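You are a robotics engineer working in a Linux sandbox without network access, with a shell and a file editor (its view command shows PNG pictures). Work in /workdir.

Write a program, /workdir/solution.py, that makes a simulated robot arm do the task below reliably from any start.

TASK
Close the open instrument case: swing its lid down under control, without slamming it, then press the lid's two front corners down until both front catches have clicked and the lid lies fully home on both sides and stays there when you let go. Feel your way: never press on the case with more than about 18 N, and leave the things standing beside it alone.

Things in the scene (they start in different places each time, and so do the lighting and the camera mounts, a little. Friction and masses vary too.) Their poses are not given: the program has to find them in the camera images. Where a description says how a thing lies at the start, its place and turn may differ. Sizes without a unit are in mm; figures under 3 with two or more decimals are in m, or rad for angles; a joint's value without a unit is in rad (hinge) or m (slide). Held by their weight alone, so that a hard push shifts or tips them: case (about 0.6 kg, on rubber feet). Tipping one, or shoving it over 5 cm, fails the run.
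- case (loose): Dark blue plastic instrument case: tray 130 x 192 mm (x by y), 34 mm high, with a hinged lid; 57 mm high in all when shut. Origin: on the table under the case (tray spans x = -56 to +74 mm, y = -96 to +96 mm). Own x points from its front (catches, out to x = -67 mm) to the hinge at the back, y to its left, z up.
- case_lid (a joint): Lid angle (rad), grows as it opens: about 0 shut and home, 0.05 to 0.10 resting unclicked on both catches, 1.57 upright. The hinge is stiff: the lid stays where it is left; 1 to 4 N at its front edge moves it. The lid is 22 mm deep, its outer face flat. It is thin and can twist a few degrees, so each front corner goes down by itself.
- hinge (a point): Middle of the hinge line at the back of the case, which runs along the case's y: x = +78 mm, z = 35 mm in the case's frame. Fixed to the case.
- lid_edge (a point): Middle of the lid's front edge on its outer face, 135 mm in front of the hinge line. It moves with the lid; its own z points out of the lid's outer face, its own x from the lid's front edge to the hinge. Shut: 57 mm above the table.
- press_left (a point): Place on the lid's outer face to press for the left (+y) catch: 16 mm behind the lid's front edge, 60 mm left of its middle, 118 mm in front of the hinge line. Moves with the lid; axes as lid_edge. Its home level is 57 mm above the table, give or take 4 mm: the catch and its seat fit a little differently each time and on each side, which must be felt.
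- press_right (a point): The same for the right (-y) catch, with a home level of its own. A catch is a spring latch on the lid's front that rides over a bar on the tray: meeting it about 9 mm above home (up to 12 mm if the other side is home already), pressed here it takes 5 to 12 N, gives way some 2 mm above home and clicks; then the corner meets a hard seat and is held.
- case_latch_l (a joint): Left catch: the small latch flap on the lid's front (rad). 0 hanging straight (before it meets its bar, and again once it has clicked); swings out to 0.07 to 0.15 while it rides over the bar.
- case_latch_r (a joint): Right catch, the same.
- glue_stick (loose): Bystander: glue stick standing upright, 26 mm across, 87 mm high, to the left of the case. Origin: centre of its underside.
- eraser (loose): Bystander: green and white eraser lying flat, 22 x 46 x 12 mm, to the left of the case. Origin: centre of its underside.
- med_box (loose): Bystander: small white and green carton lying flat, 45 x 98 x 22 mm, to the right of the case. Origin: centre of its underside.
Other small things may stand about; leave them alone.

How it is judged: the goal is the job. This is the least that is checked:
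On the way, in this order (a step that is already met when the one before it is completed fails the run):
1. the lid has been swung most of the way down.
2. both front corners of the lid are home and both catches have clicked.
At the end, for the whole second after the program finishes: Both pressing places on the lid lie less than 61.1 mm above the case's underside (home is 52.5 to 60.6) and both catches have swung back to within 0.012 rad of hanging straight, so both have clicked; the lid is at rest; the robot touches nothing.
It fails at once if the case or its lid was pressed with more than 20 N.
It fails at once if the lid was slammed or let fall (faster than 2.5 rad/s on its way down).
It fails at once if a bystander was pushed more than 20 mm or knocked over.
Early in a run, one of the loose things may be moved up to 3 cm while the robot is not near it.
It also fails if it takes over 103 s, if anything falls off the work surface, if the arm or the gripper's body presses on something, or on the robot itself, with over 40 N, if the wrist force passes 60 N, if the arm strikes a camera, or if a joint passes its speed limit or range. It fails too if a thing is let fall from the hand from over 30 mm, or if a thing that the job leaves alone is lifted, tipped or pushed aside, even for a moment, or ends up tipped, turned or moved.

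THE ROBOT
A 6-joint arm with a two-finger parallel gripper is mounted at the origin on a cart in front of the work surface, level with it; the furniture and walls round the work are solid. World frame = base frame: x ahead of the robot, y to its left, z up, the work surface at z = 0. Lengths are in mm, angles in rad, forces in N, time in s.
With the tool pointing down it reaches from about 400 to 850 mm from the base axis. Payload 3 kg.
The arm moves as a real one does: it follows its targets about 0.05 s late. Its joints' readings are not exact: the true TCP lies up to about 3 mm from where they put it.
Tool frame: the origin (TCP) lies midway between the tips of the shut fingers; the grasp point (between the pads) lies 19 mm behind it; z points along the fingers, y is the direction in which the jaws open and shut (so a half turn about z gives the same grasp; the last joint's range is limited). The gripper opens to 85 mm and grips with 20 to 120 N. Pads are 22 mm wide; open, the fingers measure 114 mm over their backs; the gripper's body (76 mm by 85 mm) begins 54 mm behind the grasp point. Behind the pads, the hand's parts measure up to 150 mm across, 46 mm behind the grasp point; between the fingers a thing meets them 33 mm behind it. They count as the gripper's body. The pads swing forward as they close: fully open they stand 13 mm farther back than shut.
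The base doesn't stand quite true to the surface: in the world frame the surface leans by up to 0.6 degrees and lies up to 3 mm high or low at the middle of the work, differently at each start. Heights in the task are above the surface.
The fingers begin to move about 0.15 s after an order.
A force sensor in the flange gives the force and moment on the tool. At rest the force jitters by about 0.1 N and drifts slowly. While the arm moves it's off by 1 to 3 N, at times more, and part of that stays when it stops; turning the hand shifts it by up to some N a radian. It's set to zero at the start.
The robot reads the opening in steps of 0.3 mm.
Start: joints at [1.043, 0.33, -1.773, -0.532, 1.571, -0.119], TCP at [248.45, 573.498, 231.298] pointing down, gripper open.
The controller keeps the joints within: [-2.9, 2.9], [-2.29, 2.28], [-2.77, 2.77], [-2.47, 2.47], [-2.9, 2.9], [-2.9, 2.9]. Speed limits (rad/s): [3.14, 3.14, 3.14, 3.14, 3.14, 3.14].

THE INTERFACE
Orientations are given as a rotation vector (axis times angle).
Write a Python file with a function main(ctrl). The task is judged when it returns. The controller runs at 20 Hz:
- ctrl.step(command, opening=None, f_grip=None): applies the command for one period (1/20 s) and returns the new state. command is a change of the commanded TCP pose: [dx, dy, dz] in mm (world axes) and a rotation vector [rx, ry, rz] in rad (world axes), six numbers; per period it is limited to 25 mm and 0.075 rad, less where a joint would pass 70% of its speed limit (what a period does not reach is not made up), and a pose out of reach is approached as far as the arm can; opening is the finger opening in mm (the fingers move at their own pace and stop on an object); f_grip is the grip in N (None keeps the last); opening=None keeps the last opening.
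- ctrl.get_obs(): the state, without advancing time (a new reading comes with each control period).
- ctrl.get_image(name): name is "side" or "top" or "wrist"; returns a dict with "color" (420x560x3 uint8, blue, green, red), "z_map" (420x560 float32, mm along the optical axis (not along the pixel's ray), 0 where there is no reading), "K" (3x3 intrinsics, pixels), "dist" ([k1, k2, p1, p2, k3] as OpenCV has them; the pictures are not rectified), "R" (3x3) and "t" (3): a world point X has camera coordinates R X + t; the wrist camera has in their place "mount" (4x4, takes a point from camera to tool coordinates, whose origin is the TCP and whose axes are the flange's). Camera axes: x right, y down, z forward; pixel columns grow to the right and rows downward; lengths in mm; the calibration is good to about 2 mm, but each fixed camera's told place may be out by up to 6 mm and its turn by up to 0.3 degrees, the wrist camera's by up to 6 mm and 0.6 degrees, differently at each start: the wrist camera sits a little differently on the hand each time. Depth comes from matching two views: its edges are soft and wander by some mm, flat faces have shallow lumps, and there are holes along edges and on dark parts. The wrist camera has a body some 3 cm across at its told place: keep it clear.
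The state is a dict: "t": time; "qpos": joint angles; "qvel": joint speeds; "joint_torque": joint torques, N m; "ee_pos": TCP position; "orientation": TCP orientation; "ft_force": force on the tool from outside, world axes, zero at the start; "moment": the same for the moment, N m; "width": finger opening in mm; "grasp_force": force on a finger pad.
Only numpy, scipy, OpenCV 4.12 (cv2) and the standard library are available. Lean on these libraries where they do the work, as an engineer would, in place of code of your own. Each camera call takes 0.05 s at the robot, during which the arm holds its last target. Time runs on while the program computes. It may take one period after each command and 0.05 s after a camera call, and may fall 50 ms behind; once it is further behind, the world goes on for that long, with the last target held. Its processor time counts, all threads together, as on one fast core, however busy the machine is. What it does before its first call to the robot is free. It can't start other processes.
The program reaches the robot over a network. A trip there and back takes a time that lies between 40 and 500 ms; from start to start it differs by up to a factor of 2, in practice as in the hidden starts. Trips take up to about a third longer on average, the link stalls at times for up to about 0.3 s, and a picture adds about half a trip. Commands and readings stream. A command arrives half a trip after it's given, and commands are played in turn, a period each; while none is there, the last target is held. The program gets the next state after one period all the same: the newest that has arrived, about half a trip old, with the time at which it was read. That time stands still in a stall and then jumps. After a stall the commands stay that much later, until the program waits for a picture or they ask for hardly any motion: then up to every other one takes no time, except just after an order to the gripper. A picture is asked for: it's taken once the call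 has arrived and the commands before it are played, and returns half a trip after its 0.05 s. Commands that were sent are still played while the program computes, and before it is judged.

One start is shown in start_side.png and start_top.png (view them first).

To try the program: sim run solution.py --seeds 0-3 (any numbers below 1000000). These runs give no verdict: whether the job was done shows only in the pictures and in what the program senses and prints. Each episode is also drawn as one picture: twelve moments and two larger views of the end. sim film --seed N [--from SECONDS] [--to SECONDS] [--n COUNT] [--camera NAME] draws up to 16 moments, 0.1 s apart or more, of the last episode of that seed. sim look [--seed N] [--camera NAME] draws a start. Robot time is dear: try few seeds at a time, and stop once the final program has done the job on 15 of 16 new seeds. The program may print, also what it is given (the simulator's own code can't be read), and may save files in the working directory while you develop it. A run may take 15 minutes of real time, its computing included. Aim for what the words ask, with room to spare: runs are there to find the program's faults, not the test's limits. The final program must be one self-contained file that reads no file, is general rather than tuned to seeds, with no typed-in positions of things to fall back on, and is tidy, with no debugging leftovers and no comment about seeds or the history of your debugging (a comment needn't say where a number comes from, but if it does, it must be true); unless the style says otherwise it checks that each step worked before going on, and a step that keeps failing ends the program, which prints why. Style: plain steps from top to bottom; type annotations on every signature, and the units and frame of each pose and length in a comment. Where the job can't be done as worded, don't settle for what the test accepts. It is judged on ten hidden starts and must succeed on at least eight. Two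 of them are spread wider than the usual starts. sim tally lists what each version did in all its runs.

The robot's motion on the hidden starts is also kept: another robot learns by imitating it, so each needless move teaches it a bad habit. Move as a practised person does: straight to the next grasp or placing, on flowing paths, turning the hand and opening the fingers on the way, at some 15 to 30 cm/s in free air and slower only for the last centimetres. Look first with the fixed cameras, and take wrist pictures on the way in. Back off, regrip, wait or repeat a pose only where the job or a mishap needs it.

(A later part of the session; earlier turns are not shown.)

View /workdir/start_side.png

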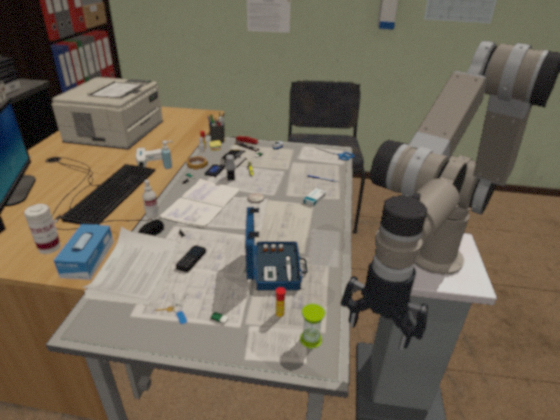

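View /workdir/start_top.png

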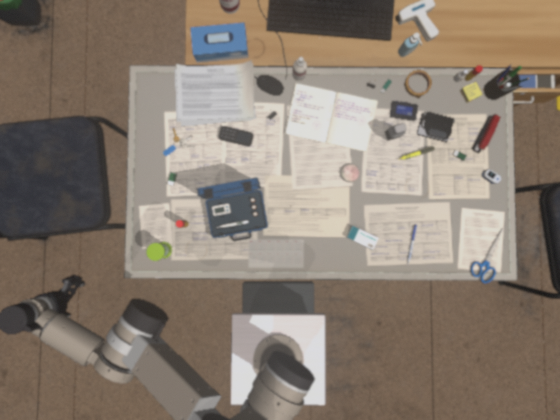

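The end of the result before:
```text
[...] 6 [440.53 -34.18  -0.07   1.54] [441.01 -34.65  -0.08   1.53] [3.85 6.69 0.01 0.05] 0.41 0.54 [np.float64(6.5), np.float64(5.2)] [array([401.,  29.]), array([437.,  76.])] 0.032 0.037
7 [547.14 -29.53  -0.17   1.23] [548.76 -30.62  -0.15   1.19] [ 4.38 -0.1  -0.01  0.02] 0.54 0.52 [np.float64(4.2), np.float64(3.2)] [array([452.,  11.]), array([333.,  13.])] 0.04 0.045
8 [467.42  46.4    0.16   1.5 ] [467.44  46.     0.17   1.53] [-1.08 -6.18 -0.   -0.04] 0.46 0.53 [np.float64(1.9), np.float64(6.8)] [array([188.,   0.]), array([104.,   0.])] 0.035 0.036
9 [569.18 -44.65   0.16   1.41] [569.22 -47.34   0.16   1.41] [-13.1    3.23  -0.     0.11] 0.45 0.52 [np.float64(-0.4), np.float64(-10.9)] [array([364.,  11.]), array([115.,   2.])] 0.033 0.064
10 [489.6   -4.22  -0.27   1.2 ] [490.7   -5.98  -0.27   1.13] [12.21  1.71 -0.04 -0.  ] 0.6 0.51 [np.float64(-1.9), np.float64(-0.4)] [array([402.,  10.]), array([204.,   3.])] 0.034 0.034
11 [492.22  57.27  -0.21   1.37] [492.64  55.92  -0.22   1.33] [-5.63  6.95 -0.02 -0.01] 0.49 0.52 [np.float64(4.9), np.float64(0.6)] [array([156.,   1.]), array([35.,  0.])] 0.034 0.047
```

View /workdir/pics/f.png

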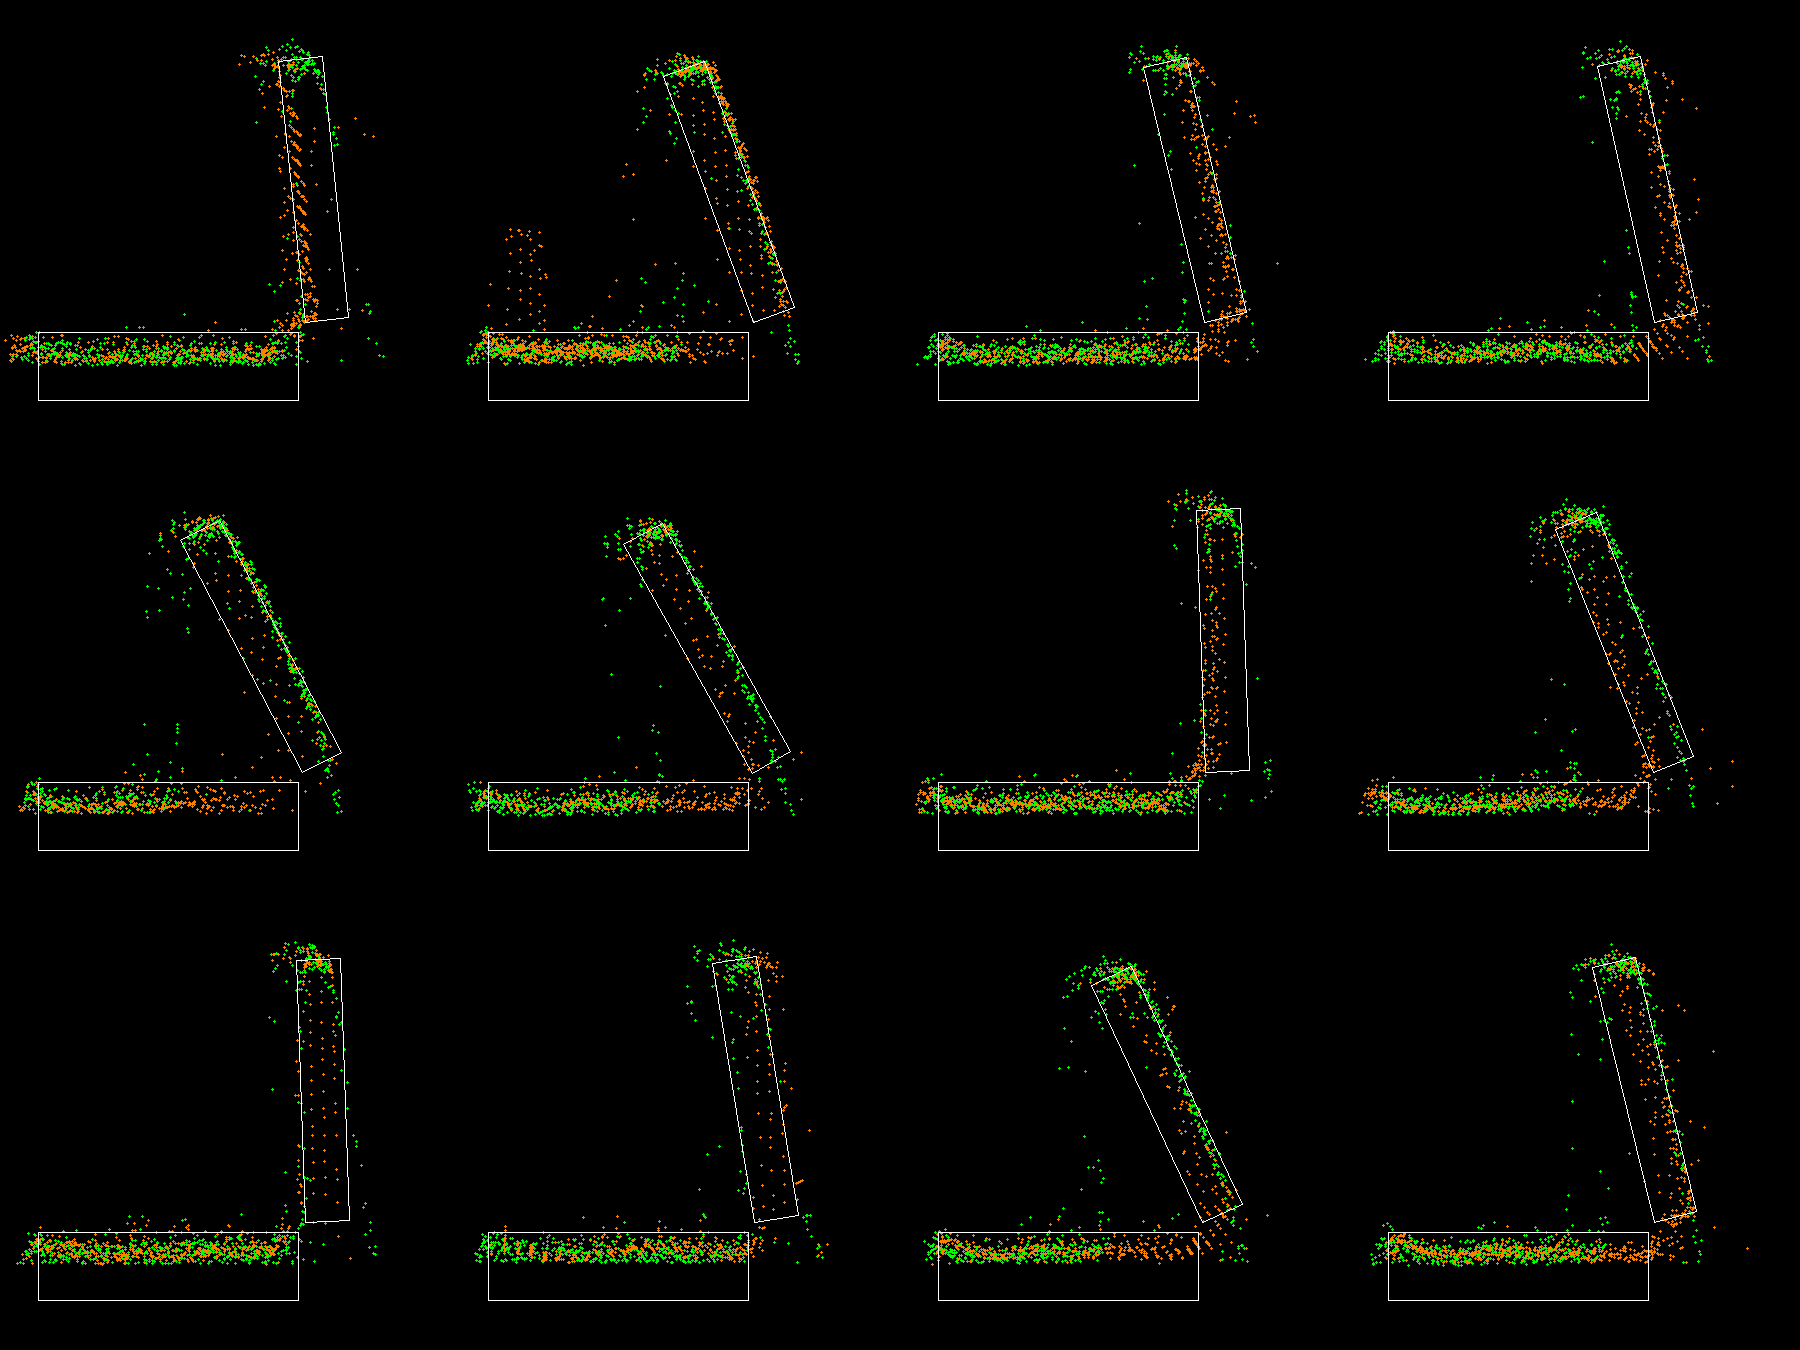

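```bash
cd /workdir; cat > wrap.py <<'E'


# ---- development logging ----
_main = main
def main(ctrl):
    import pickle, time
    log = {'steps': [], 'imgs': [], 'marks': []}
    class W:
        def step(s, c, opening=None, f_grip=None):
            o = ctrl.step(c, opening=opening, f_grip=f_grip)
            log['steps'].append((np.array(c), o)); return o
        def get_obs(s): return ctrl.get_obs()
        def get_image(s, n):
            im = ctrl.get_image(n); log['imgs'].append((n, im, ctrl.get_obs(), len(log['steps']))); return im
    w = W()
    try:
        _main(w)
        if EXTRA:
            for n in ('top', 'wrist'): w.get_image(n)
    finally:
        name = f'data/r_{time.time():.2f}.pkl'
        pickle.dump(log, open(name, 'wb')); print(name)
EXTRA = True
E
cp per.py ex.py; cat >> ex.py <<'E'
from scipy.interpolate import CubicSpline
DT=0.05
def to_world(c,p): return Rotation.from_euler('z',c.yaw).apply(p)+[c.x,c.y,0]
def tcp_on_lid(c,ang,s,y):
    ang,s,y=np.broadcast_arrays(ang,s,y)
    return to_world(c,np.stack([78-s*np.cos(ang)+22*np.sin(ang)+11,y,35+s*np.sin(ang)+22*np.cos(ang)],-1))
def hand(c): return Rotation.from_euler('xz',[np.pi,c.yaw])
class Arm:
    def __init__(s,ctrl):
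        s.ctrl=ctrl; s.obs=ctrl.get_obs(); s.pos=s.obs['ee_pos'].copy(); s.rot=Rotation.from_rotvec(s.obs['orientation'])
    def step(s,pos,rot=None):
        rot=s.rot if rot is None else rot
        s.obs=s.ctrl.step(np.r_[pos-s.pos,(rot*s.rot.inv()).as_rotvec()],opening=0.0,f_grip=60.0); s.pos=np.array(pos); s.rot=rot
    def follow(s,pts,speed,rot=None,acc=600):
        pts=np.vstack([s.pos,pts]); speed=np.broadcast_to(speed,len(pts)-1); speed=np.r_[speed[0],speed]
        u=np.r_[0,np.cumsum(np.linalg.norm(np.diff(pts,axis=0),axis=1))]
        from scipy.interpolate import PchipInterpolator
        g=np.linspace(0,u[-1],200); P=PchipInterpolator(u,pts)(g); v=np.interp(g,u,speed); v[[0,-1]]=0
        d=np.r_[0,np.cumsum(np.linalg.norm(np.diff(P,axis=0),axis=1))]
        v=np.sqrt((v[None]**2+2*acc*abs(d[:,None]-d[None])).min(1))
        t=np.r_[0,np.cumsum(2*np.diff(d)/(v[1:]+v[:-1]))]
        r0=s.rot; turn=np.zeros(3) if rot is None else (rot*r0.inv()).as_rotvec()
        for tt in np.linspace(0,t[-1],int(np.ceil(t[-1]/DT))+1)[1:]:
            s.step(np.array([np.interp(tt,t,P[:,k]) for k in range(3)]),Rotation.from_rotvec(turn*np.interp(tt,t,d)/d[-1])*r0)
def main(ctrl):
    arm=Arm(ctrl)
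    im=ctrl.get_image('top')
    P=case_points(*world_points(im,im['R'].T,-im['R'].T@im['t'],2))[0]
    c,_=fit(P,guess(P)); print(c)
    view=tcp_on_lid(c,c.lid+0.2,122,70); view[2]=220
    arm.follow([view],280,hand(c))
    for i in range(3): arm.step(arm.pos)
    ctrl.get_image('wrist'); im=ctrl.get_image('top');ctrl.get_image('side')
    ang=np.linspace(c.lid+0.2,0.22,25)
    s=np.interp(ang,[0.22,0.7,c.lid+0.2],[118,112,122]); y=np.interp(ang,[0.22,0.8],[60,0])
    arm.follow(tcp_on_lid(c,ang,s,y),np.interp(ang,[0.22,0.5,c.lid-0.3,c.lid-0.1,c.lid+0.2],[60,120,120,60,80]))
    for side in (60,-60):
        p=tcp_on_lid(c,0.05,118,side); p[2]=arm.pos[2]+ (3 if side>0 else 0)
        arm.follow([p],150)
        for i in range(15): arm.step(arm.pos)
        f0=arm.obs['ft_force'][2]
        for i in range(500):
            f=arm.obs['ft_force'][2]-f0
            if f>14 or arm.pos[2]<45: break
            v=0.4 if arm.pos[2]>72 else 0.12 if arm.pos[2]>62 else 0.06
            arm.step(arm.pos-[0,0,v])
        for i in range(30): arm.step(arm.pos+[0,0,0.1])
        arm.follow([np.r_[arm.pos[:2],82]],30)
    arm.follow([arm.pos+[0,0,80]],200)
E
cat ex.py wrap.py > dev.py; sim run dev.py --seeds 0-1; ls . pics
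```

```text
seed 0: ran (36.48 s)
  peaks (forces smoothed over 0.04 s; joint_speed as a share of its limit): {'wrist_N': 16.35, 'joint_speed': 0.24}
  printed:
    Case(x=np.float64(566.3479301018597), y=np.float64(-5.912279107409787), yaw=np.float64(-0.2945387849353201), lid=np.float64(1.4686783645751265))
    data/r_1799223036.61.pkl
seed 1: ran (42.89 s)
  peaks (forces smoothed over 0.04 s; joint_speed as a share of its limit): {'wrist_N': 22.91, 'joint_speed': 0.24}
  printed:
    Case(x=np.float64(504.46665882031186), y=np.float64(217.8635854785805), yaw=np.float64(0.282781965599628), lid=np.float64(1.2206219454953857))
    data/r_1799223060.01.pkl
seed 0 drawn, picture: /workdir/pics/film_24_0.png
seed 1 drawn, picture: /workdir/pics/film_24_1.png
2 run
.:
__pycache__
cap.py
data
dev.py
ex.py
per.py
pics
start_side.png
start_top.png
t1.py
u.py
v.py
v2.py
wrap.py

pics:
all_side.png
all_top.png
d.png
f.png
film_24_0.png
film_24_1.png
w.png
```

```bash
cd /workdir; cat > pl.py <<'E'
import pickle,glob,cv2,numpy as np,sys
def plot(series,w=800,h=380,title='',xl=None,yl=None):
    im=np.full((h,w,3),255,np.uint8)
    X=np.concatenate([s[0] for s in series]);Y=np.concatenate([s[1] for s in series])
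    x0,x1=xl or (X.min(),X.max());y0,y1=yl or (Y.min()-.5,Y.max()+.5)
    f=lambda x,y:np.c_[40+(np.array(x)-x0)/(x1-x0)*(w-50),h-20-(np.array(y)-y0)/(y1-y0)*(h-40)].astype(np.int32)
    def ticks(a,b):
        st=min([s for s in(.1,.2,.5,1,2,5,10,20,50,100) if (b-a)/s<16]);return np.arange(np.ceil(a/st)*st,b,st)
    for x in ticks(x0,x1):
        p=f([x,x],[y0,y1]);cv2.line(im,p[0],p[1],(225,)*3);cv2.putText(im,f'{x:g}',p[0]+[-8,14],0,.4,(0,0,0))
    for y in ticks(y0,y1):
        p=f([x0,x1],[y,y]);cv2.line(im,p[0],p[1],(225,)*3);cv2.putText(im,f'{y:.3g}',p[0]+[-36,4],0,.4,(0,0,0))
    for s,c in zip(series,[(0,0,220),(0,160,0),(220,0,0),(0,0,0),(200,0,200),(0,150,200)]*5):
        cv2.polylines(im,[f(*s)],False,c,1,cv2.LINE_AA)
    cv2.putText(im,title,(50,14),0,.5,(0,0,0));return im
def load(f):
    L=pickle.load(open(f,'rb'));S=L['steps']
    g=lambda k:np.array([s[1][k] for s in S])
    L.update(t=g('t'),p=g('ee_pos'),F=g('ft_force'),M=g('moment'),q=g('qpos'),c=np.cumsum([s[0][:3] for s in S],0))
    L['c']+=S[0][1]['ee_pos']
    return L
if __name__=='__main__':
    n=int(sys.argv[1]);rows=[]
    for f in sorted(glob.glob('data/r_*'))[-n:]:
        L=load(f);t,p,F=L['t'],L['p'],L['F']
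        m=p[:,2]<84; lo=m&(p[:,1]>np.mean([p[m,1].min(),p[m,1].max()]));hi=m&~lo
        rows.append(np.hstack([plot([(t,F[:,0]),(t,F[:,1]),(t,F[:,2]),(t,p[:,2]/10)],1000,title=f,yl=(-6,24)),plot([(p[lo,2],F[lo,2]),(p[hi,2],F[hi,2])],700,xl=(48,84),yl=(-3,21))]))
    cv2.imwrite('pics/p.png',np.vstack(rows))
E
python3 pl.py 2
```

View /workdir/pics/p.png

View /workdir/pics/film_24_0.png

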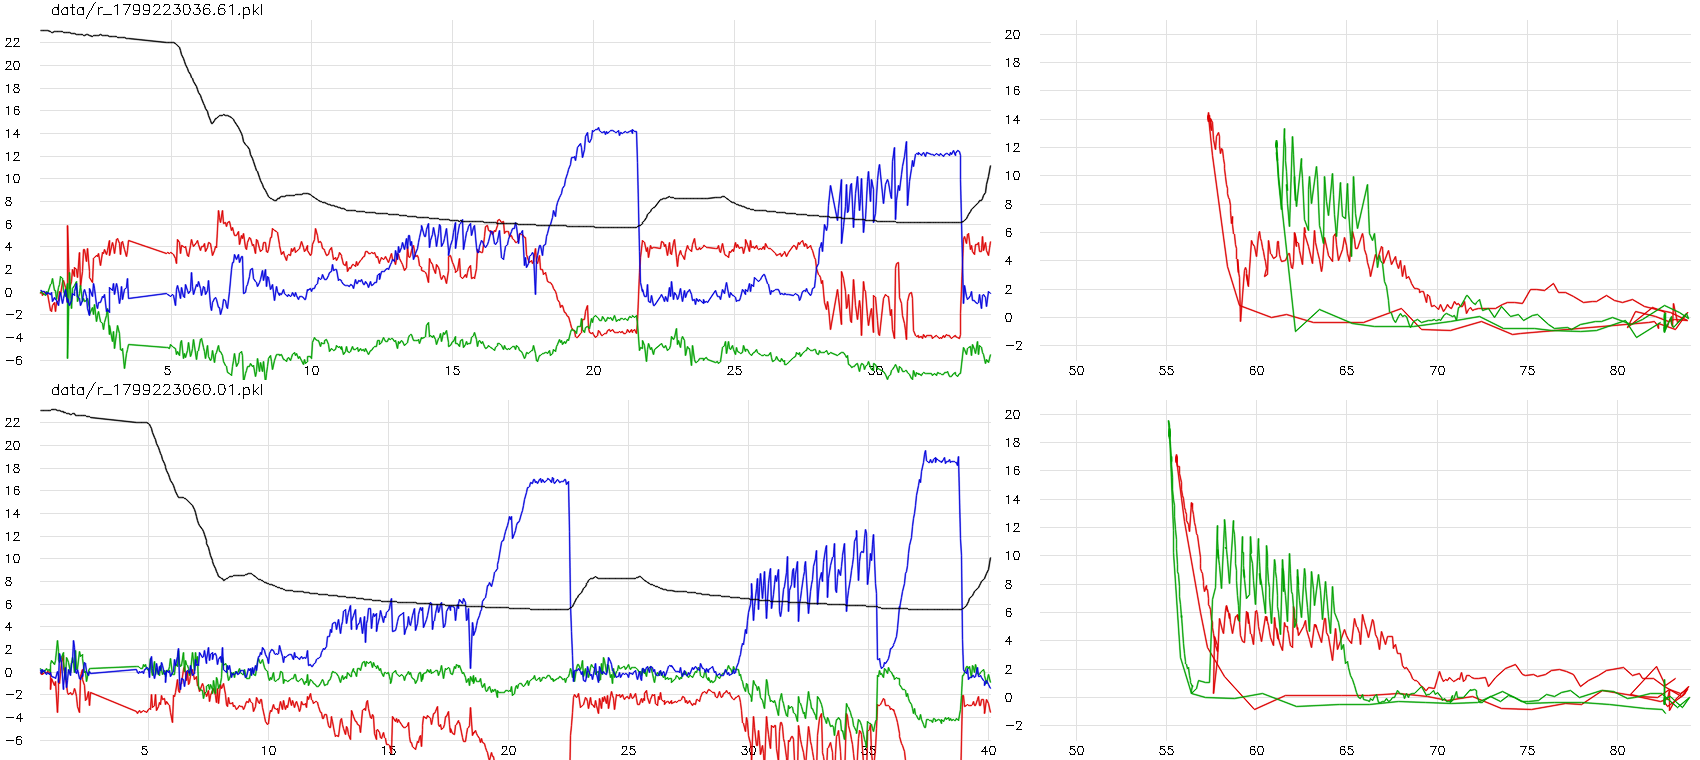

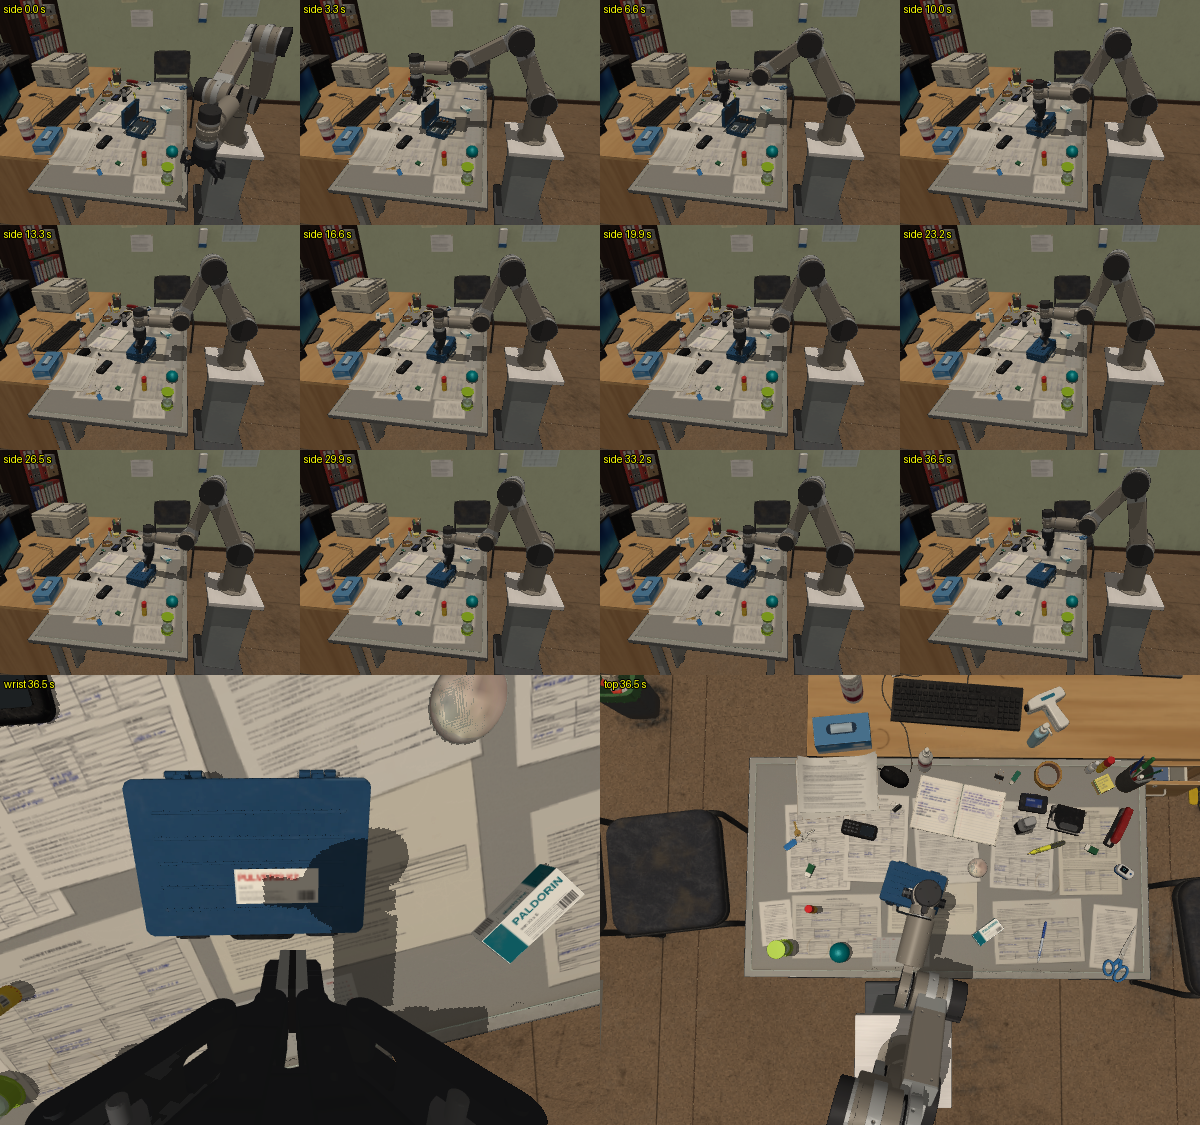

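```bash
cd /workdir; cat > t2.py <<'E'
from pl import *
rows=[]
for f in sorted(glob.glob('data/r_*'))[-2:]:
    L=load(f);t,p,F,c=L['t'],L['p'],L['F'],L['c'];k=np.arange(len(t))*.05
    rows.append(np.hstack([plot([(k,c[:,2]),(k,p[:,2]),(k,F[:,2]+50)],1100,450,yl=(48,86),xl=(7,36)),plot([(k,t-k),(k,(p-c)[:,0]),(k,(p-c)[:,1]),(k,(p-c)[:,2])],700,450,yl=(-5,6))]))
    print([(n,o['t'],i) for n,_,o,i in L['imgs']])
cv2.imwrite('pics/p.png',np.vstack(rows))
ims=[]
for f in sorted(glob.glob('data/r_*'))[-2:]:
    L=load(f);r=[]
    for n,im,o,i in L['imgs'][1:3]:
        r.append(im['color'])
        if n=='wrist': r.append(cv2.applyColorMap(np.clip((im['z_map']-100)*.7,0,255).astype(np.uint8),cv2.COLORMAP_TURBO))
    ims.append(np.hstack(r))
cv2.imwrite('pics/w.png',np.vstack(ims))
E
python3 t2.py
```

View /workdir/pics/p.png

View /workdir/pics/w.png

```text
[('top', 0.2667, 0), ('wrist', 3.925, 64), ('top', 4.3583, 64), ('side', 4.7667, 64), ('top', 34.6333, 650), ('wrist', 35.075, 650)]
[('top', 0.4167, 0), ('wrist', 3.1917, 43), ('top', 3.8, 43), ('side', 4.425, 43), ('top', 40.8, 756), ('wrist', 41.4083, 756)]
```

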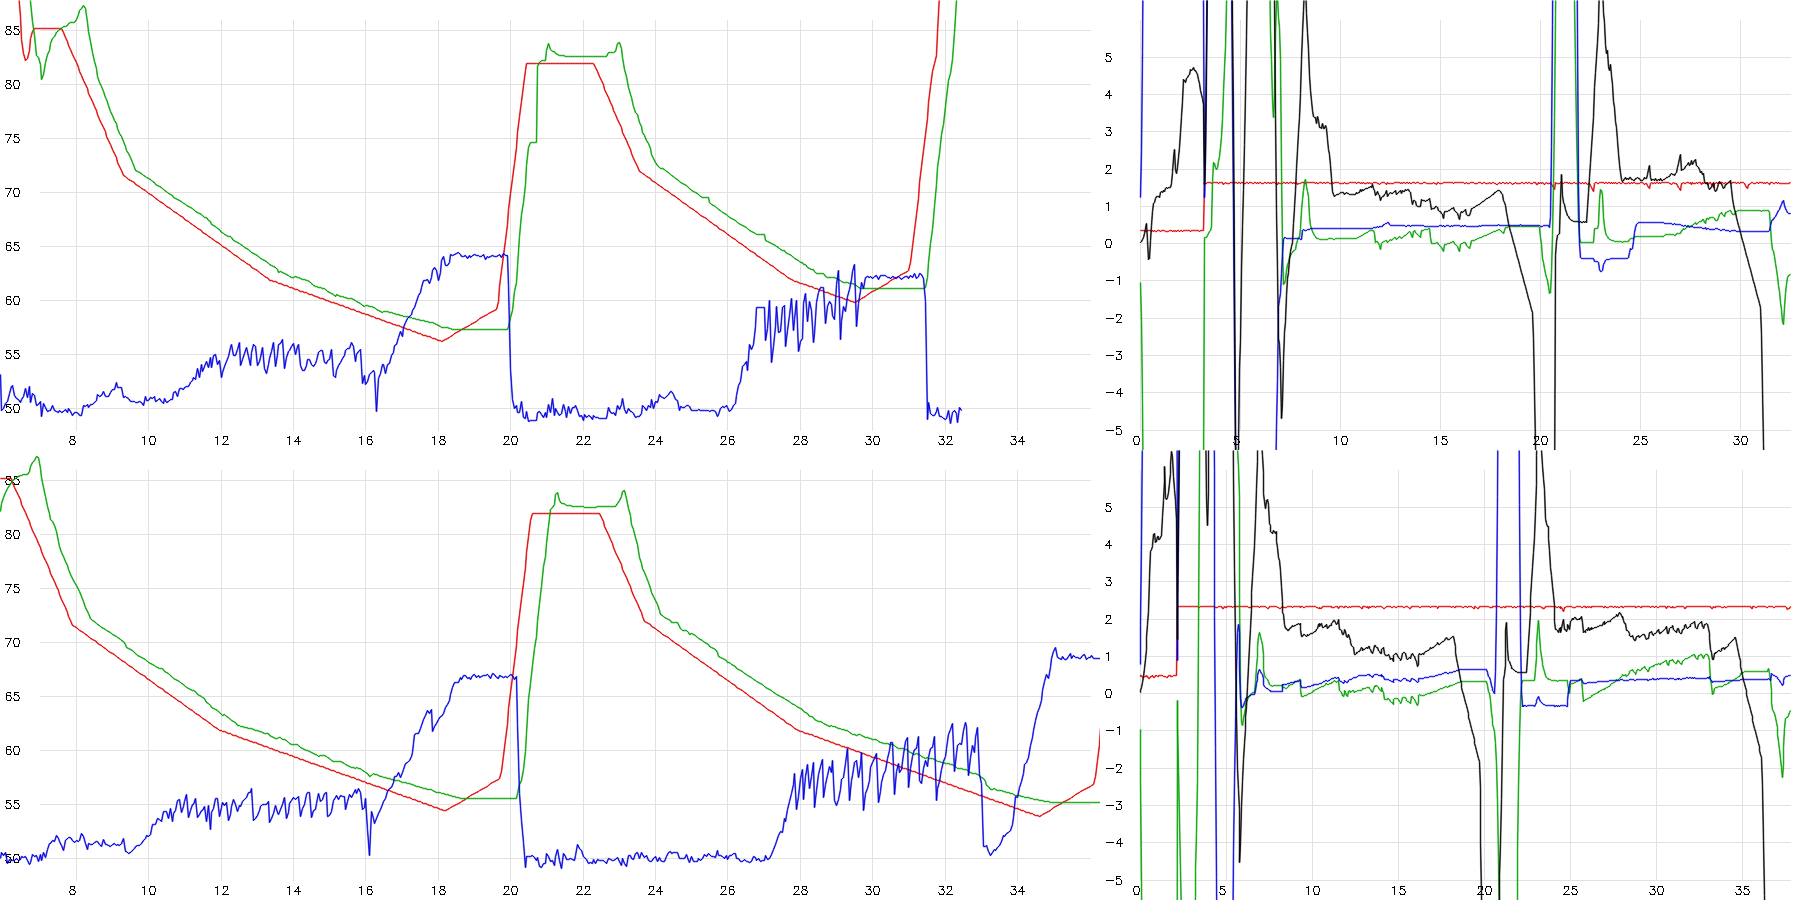

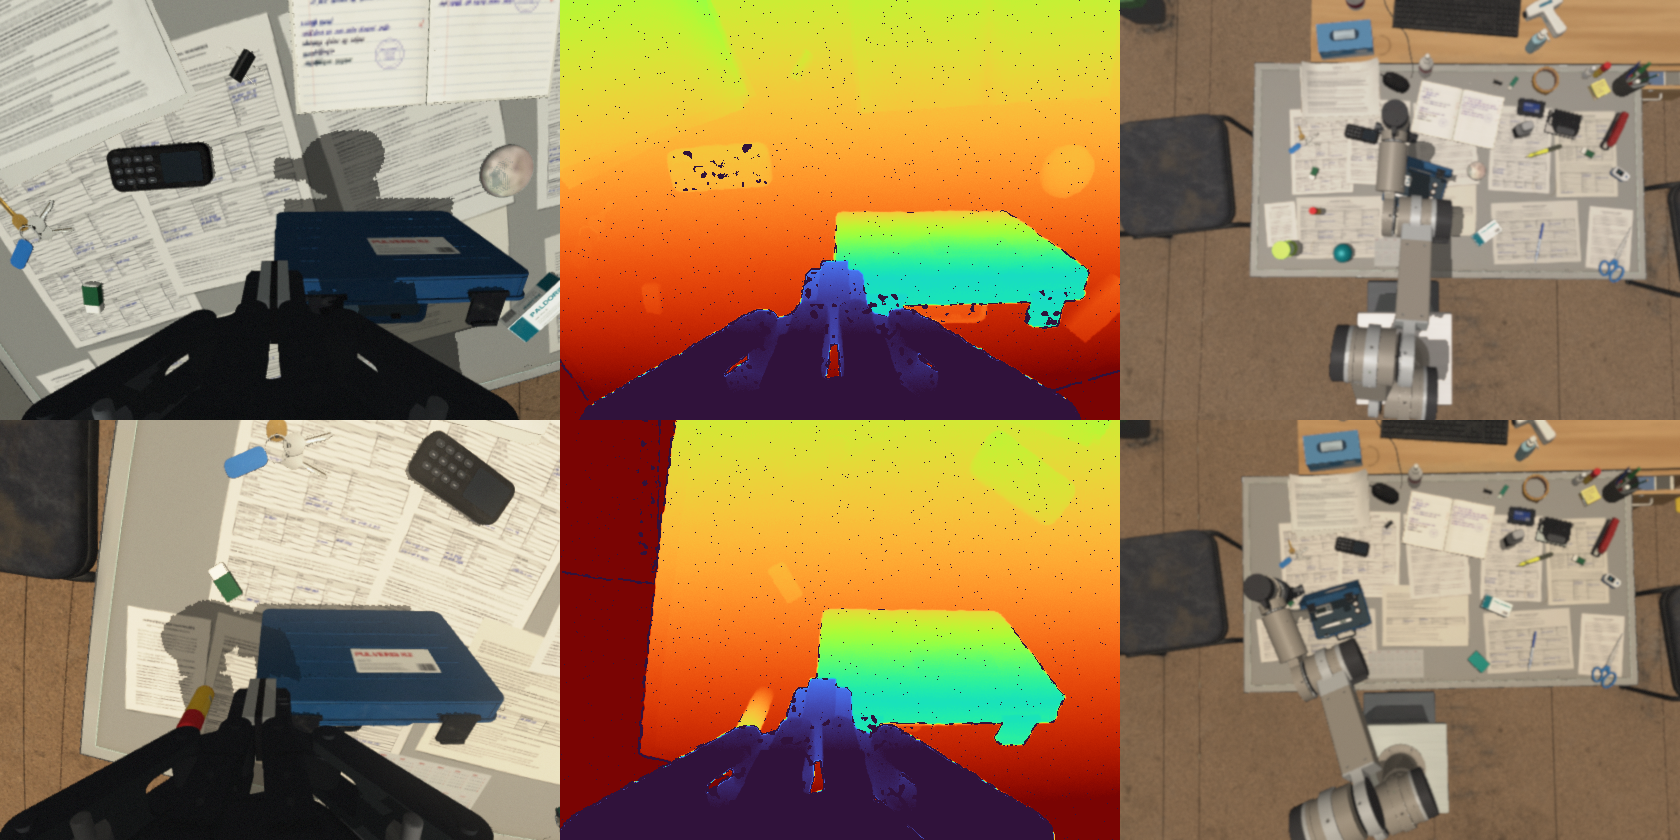

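```bash
cd /workdir; cat > solution.py <<'E'
"""Close the instrument case: swing its lid down, then press both catches home by feel.

Lengths are in mm, angles in rad, forces in N and times in s throughout.
World frame: the robot's base, x ahead, y left, z up.
Case frame: on the table under the case, x from the catches to the hinge, y left, z up.
Lid frame: on the middle of the hinge line, with the case's axes when the lid is shut.
"""

from typing import Any, NamedTuple

import cv2
import numpy as np
from scipy import ndimage
from scipy.interpolate import PchipInterpolator
from scipy.optimize import least_squares
from scipy.spatial.transform import Rotation

PERIOD = 0.05  # s, one control period

HINGE = np.array([78.0, 0.0, 35.0])  # mm, case frame
LID_LENGTH = 135.0  # mm, from the hinge line to the lid's front edge
LID_DEPTH = 22.0  # mm, from the hinge line out to the lid's outer face
PRESS_RADIUS = 118.0  # mm, from the hinge line along the lid to the pressing places
PRESS_SIDE = 60.0  # mm, from the lid's middle to each pressing place
TRAY_BOX = ((-56, -96, 0), (74, 96, 26))  # mm, case frame, up to the foam
HANDLE_BOX = ((-85, -35, 14), (-56, 35, 24))  # mm, case frame
LID_BOX = ((-135, -96, 0), (-4, 96, 22))  # mm, lid frame
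CATCH_BOX = ((-143, 48, -18), (-135, 72, 15))  # mm, lid frame, mirrored for the right one
PAD_HALF_WIDTH = 11.0  # mm, along the tool's x

AIR_SPEED = 280.0  # mm/s
ACCELERATION = 700.0  # mm/s^2


class StepFailed(Exception):
    """A step of the job did not work."""


class Case(NamedTuple):
    x: float  # mm, world frame
    y: float  # mm, world frame
    yaw: float  # rad, about the world's z
    lid: float  # rad, 0 is shut


def depth_points(image, camera_to_world, stride):
    depth = image["z_map"][::stride, ::stride]
    rows, cols = np.nonzero(depth)
    pixels = stride * np.column_stack([cols, rows]).astype(np.float32)
    rays = cv2.undistortPoints(pixels[:, None], image["K"], image["dist"])[:, 0]
    points = np.column_stack([rays, np.ones(len(rays))]) * depth[rows, cols, None]
    colours = image["color"][::stride, ::stride][rows, cols].astype(int)
    return points @ camera_to_world[:3, :3].T + camera_to_world[:3, 3], colours


def case_points(points, colours):
    in_work = (points[:, 0] > 250) & (np.hypot(points[:, 0], points[:, 1]) < 900) & (points[:, 2] > -25) & (points[:, 2] < 195)
    points, colours = points[in_work], colours[in_work]
    raised = points[:, 2] > np.median(points[points[:, 2] < 20, 2]) + 16
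    things, (blue, green, red) = points[raised], colours[raised].T
    cells = tuple(((things[:, :2] - things[:, :2].min(0)) // 8).astype(int).T)
    grid = np.zeros(np.max(cells, axis=1) + 1, bool)
    grid[cells] = True
    labels = ndimage.label(ndimage.binary_dilation(grid), np.ones((3, 3)))[0][cells]
    dark_blue = (blue > red + 8) & (blue > green + 2) & (blue < 170)
    case = things[labels == np.bincount(labels, dark_blue).argmax()]
    around = ~raised & (np.linalg.norm(points[:, :2] - case[:, :2].mean(0), axis=1) < 220)
    return case - [0, 0, np.median(points[around, 2])]


def box_distance(points, box):
    beyond = np.maximum(box[0] - points, points - box[1])
    return np.linalg.norm(np.maximum(beyond, 0), axis=1) + np.minimum(beyond.max(1), 0)


def case_distance(pose, points):
    x, y, yaw, lid = pose
    in_case = Rotation.from_euler("z", -yaw).apply(points - [x, y, 0])
    in_lid = Rotation.from_euler("y", -lid).apply(in_case - HINGE)
    in_lid[:, 1] = abs(in_lid[:, 1])
    return np.minimum.reduce([box_distance(in_case, TRAY_BOX), box_distance(in_case, HANDLE_BOX), box_distance(in_lid, LID_BOX), box_distance(in_lid, CATCH_BOX)])


def guess_case(points):
    edge = points[points[:, 2] > 0.8 * np.percentile(points[:, 2], 98), :2]
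    tray = points[points[:, 2] < 45, :2]
    back = np.linalg.eigh(np.cov(edge.T))[1][:, 0]
    back *= np.sign(back @ (edge.mean(0) - tray.mean(0)))
    left = np.array([-back[1], back[0]])
    along = np.percentile(tray @ back, 5) - TRAY_BOX[0][0]
    across = np.percentile(points[:, :2] @ left, [2, 98]).mean()
    overhang = along + HINGE[0] + LID_DEPTH / 2 - np.median(edge @ back)
    x, y = along * back + across * left
    return Case(x, y, np.arctan2(back[1], back[0]), np.arccos(np.clip(overhang / LID_LENGTH, -1, 1)))


def fit_case(points, start):
    points = points[:: max(1, len(points) // 1000)]
    fit = least_squares(case_distance, start, args=(points,), loss="soft_l1", f_scale=2.0, x_scale=[1, 1, 0.01, 0.01], ftol=1e-4, max_nfev=25)
    return Case(*fit.x), np.mean(abs(fit.fun) < 6)

def pose_matrix(rot, pos):
    m = np.eye(4); m[:3,:3]=rot; m[:3,3]=pos; return m
E
cat > t3.py <<'E'
from solution import *
from pl import *
import time
np.set_printoptions(precision=2,suppress=True,linewidth=200)
rows=[]
for f in sorted(glob.glob('data/r_*'))[-int(sys.argv[1]):]:
    L=load(f);c=None
    for n,im,o,i in L['imgs'][:2]:
        t=time.process_time()
        T=pose_matrix(Rotation.from_rotvec(o['orientation']).as_matrix(),o['ee_pos'])@im['mount'] if n=='wrist' else np.linalg.inv(pose_matrix(im['R'],im['t']))
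        A=depth_points(im,T,2 if n!='wrist' else 4);P=case_points(*A)
        c,q=fit_case(P,c or guess_case(P));print(n,np.array(c),q,len(P),time.process_time()-t,np.median(A[0][abs(A[0][:,2])<20,2]))
        if n=='wrist':
            p=Rotation.from_euler('z',-c[2]).apply(P-[c[0],c[1],0]);l=Rotation.from_euler('y',-c[3]).apply(p-HINGE)
            I=np.zeros((600,900,3),np.uint8)
            for q in l: I[int(np.clip(100-2.5*q[2],0,599)),int(np.clip(400+2.5*q[0],0,899))]=(0,255,0);I[int(np.clip(300+2.5*q[1],0,599)),int(np.clip(850+2.5*q[0],0,899))]=(0,255,0)
            cv2.rectangle(I,(int(400-337),45),(390,100),(0,0,255));cv2.rectangle(I,(int(850-337),60),(840,540),(0,0,255));rows.append(I)
cv2.imwrite('pics/f.png',np.hstack(rows[:2]))
E
OMP_NUM_THREADS=1 python3 t3.py 2
```

View /workdir/pics/f.png

```text
top [564.12  -8.46  -0.29   1.48] 0.7585714285714286 700 0.045223764000000166 4.5319075346455975
wrist [556.88 -32.54  -0.29   1.51] 0.9842395587076438 1269 0.02759672599999985 9.957118123702372
top [501.53 215.46   0.28   1.25] 0.8338192419825073 686 0.031059912999999995 -4.4684992905611125
wrist [504.18 204.36   0.27   1.27] 0.9865771812080537 1490 0.027837345000000013 4.6483507133006015
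```

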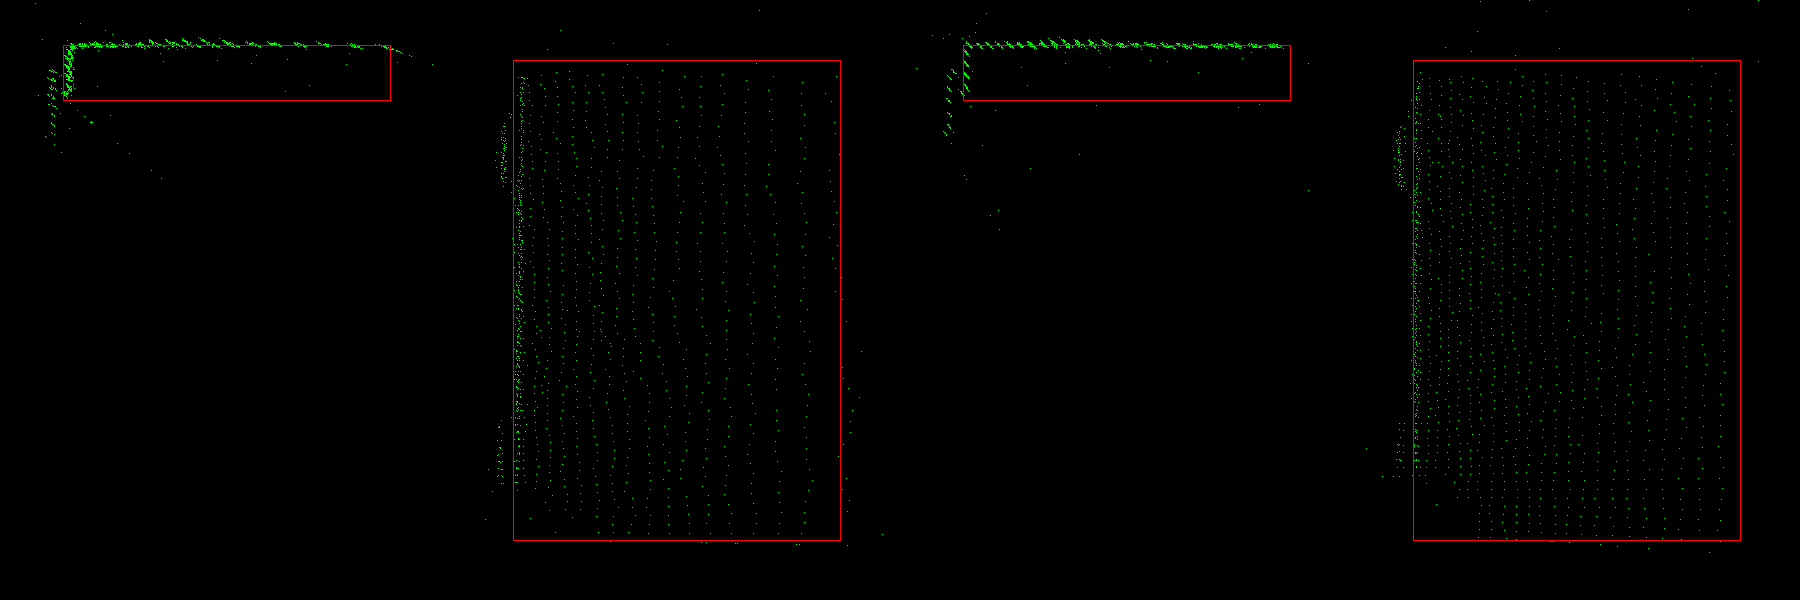

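```bash
cd /workdir; cat > t4.py <<'E'
from solution import *
from pl import *
np.set_printoptions(precision=2,suppress=True,linewidth=200)
rows=[]
for f in sorted(glob.glob('data/r_*'))[-2:]:
    L=load(f);c=None;r=[]
    for n,im,o,i in L['imgs']:
        T=pose_matrix(Rotation.from_rotvec(o['orientation']).as_matrix(),o['ee_pos'])@im['mount'] if n=='wrist' else np.linalg.inv(pose_matrix(im['R'],im['t']))
        A=depth_points(im,T,2 if n!='wrist' else 4);P=case_points(*A)
        c0=c or guess_case(P)
        if i>200: c0=c0._replace(lid=0.)
        c,q=fit_case(P,c0);Q=A[0][(abs(A[0][:,2])<20)&(np.linalg.norm(A[0][:,:2]-c[:2],axis=1)<220)]
        pl=np.linalg.lstsq(np.c_[Q[:,:2]-c[:2],np.ones(len(Q))],Q[:,2])[0]
        print(n,o['t'],np.array(c),round(q,2),len(P),pl*[1000,1000,1],o['ee_pos'],abs(o['qvel']).max().round(3))
        if n=='top': r.append(cv2.resize(im['color'][100:300,150:350],None,fx=2.5,fy=2.5))
    rows.append(np.hstack(r))
cv2.imwrite('pics/f.png',np.vstack(rows))
E
python3 t4.py
```

View /workdir/pics/f.png

```text
top 0.2667 [564.12  -8.46  -0.29   1.48] 0.76 700 [-0.63  8.08  5.76] [248.31 573.3  230.73] 0.003
wrist 3.925 [556.88 -32.54  -0.29   1.51] 0.98 1269 [1.45 9.56 7.43] [704.22  25.54 220.93] 0.006
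top 4.3583 [567.09 -33.29  -0.33   1.47] 0.74 343 [0.6  3.96 6.2 ] [704.34  25.54 220.58] 0.002
side 4.7667 [569.41 -31.89  -0.27   1.5 ] 0.78 650 [  2.86 -10.17   0.38] [704.35  25.54 220.57] 0.002
top 34.6333 [562.34 -26.94  -0.29  -0.  ] 0.86 365 [-1.41  4.31  5.52] [522.13 -54.89 162.49] 0.004
wrist 35.075 [558.64 -27.22  -0.27   0.  ] 0.96 2455 [ 2.11 11.46  8.63] [522.49 -54.98 162.84] 0.002
top 0.4167 [501.53 215.46   0.28   1.25] 0.83 686 [-10.22   7.6   -1.22] [248.24 573.32 230.73] 0.002
wrist 3.1917 [504.18 204.36   0.27   1.27] 0.99 1490 [-12.63   1.87   6.18] [574.02 310.94 220.7 ] 0.003
top 3.8 [523.55 208.42   0.27   1.26] 0.84 709 [-25.56  17.84   0.89] [574.04 310.94 220.57] 0.002
side 4.425 [525.11 191.8    0.26   1.29] 0.89 682 [-8.94 -3.67  1.22] [574.04 310.94 220.57] 0.002
top 40.8 [523.77 208.98   0.25   0.01] 0.84 388 [-10.58   8.43  -2.81] [494.44 153.18 162.69] 0.004
wrist 41.4083 [525.35 204.3    0.26  -0.01] 0.93 2497 [-9.73  2.11  5.92] [494.44 153.18 162.69] 0.002
```

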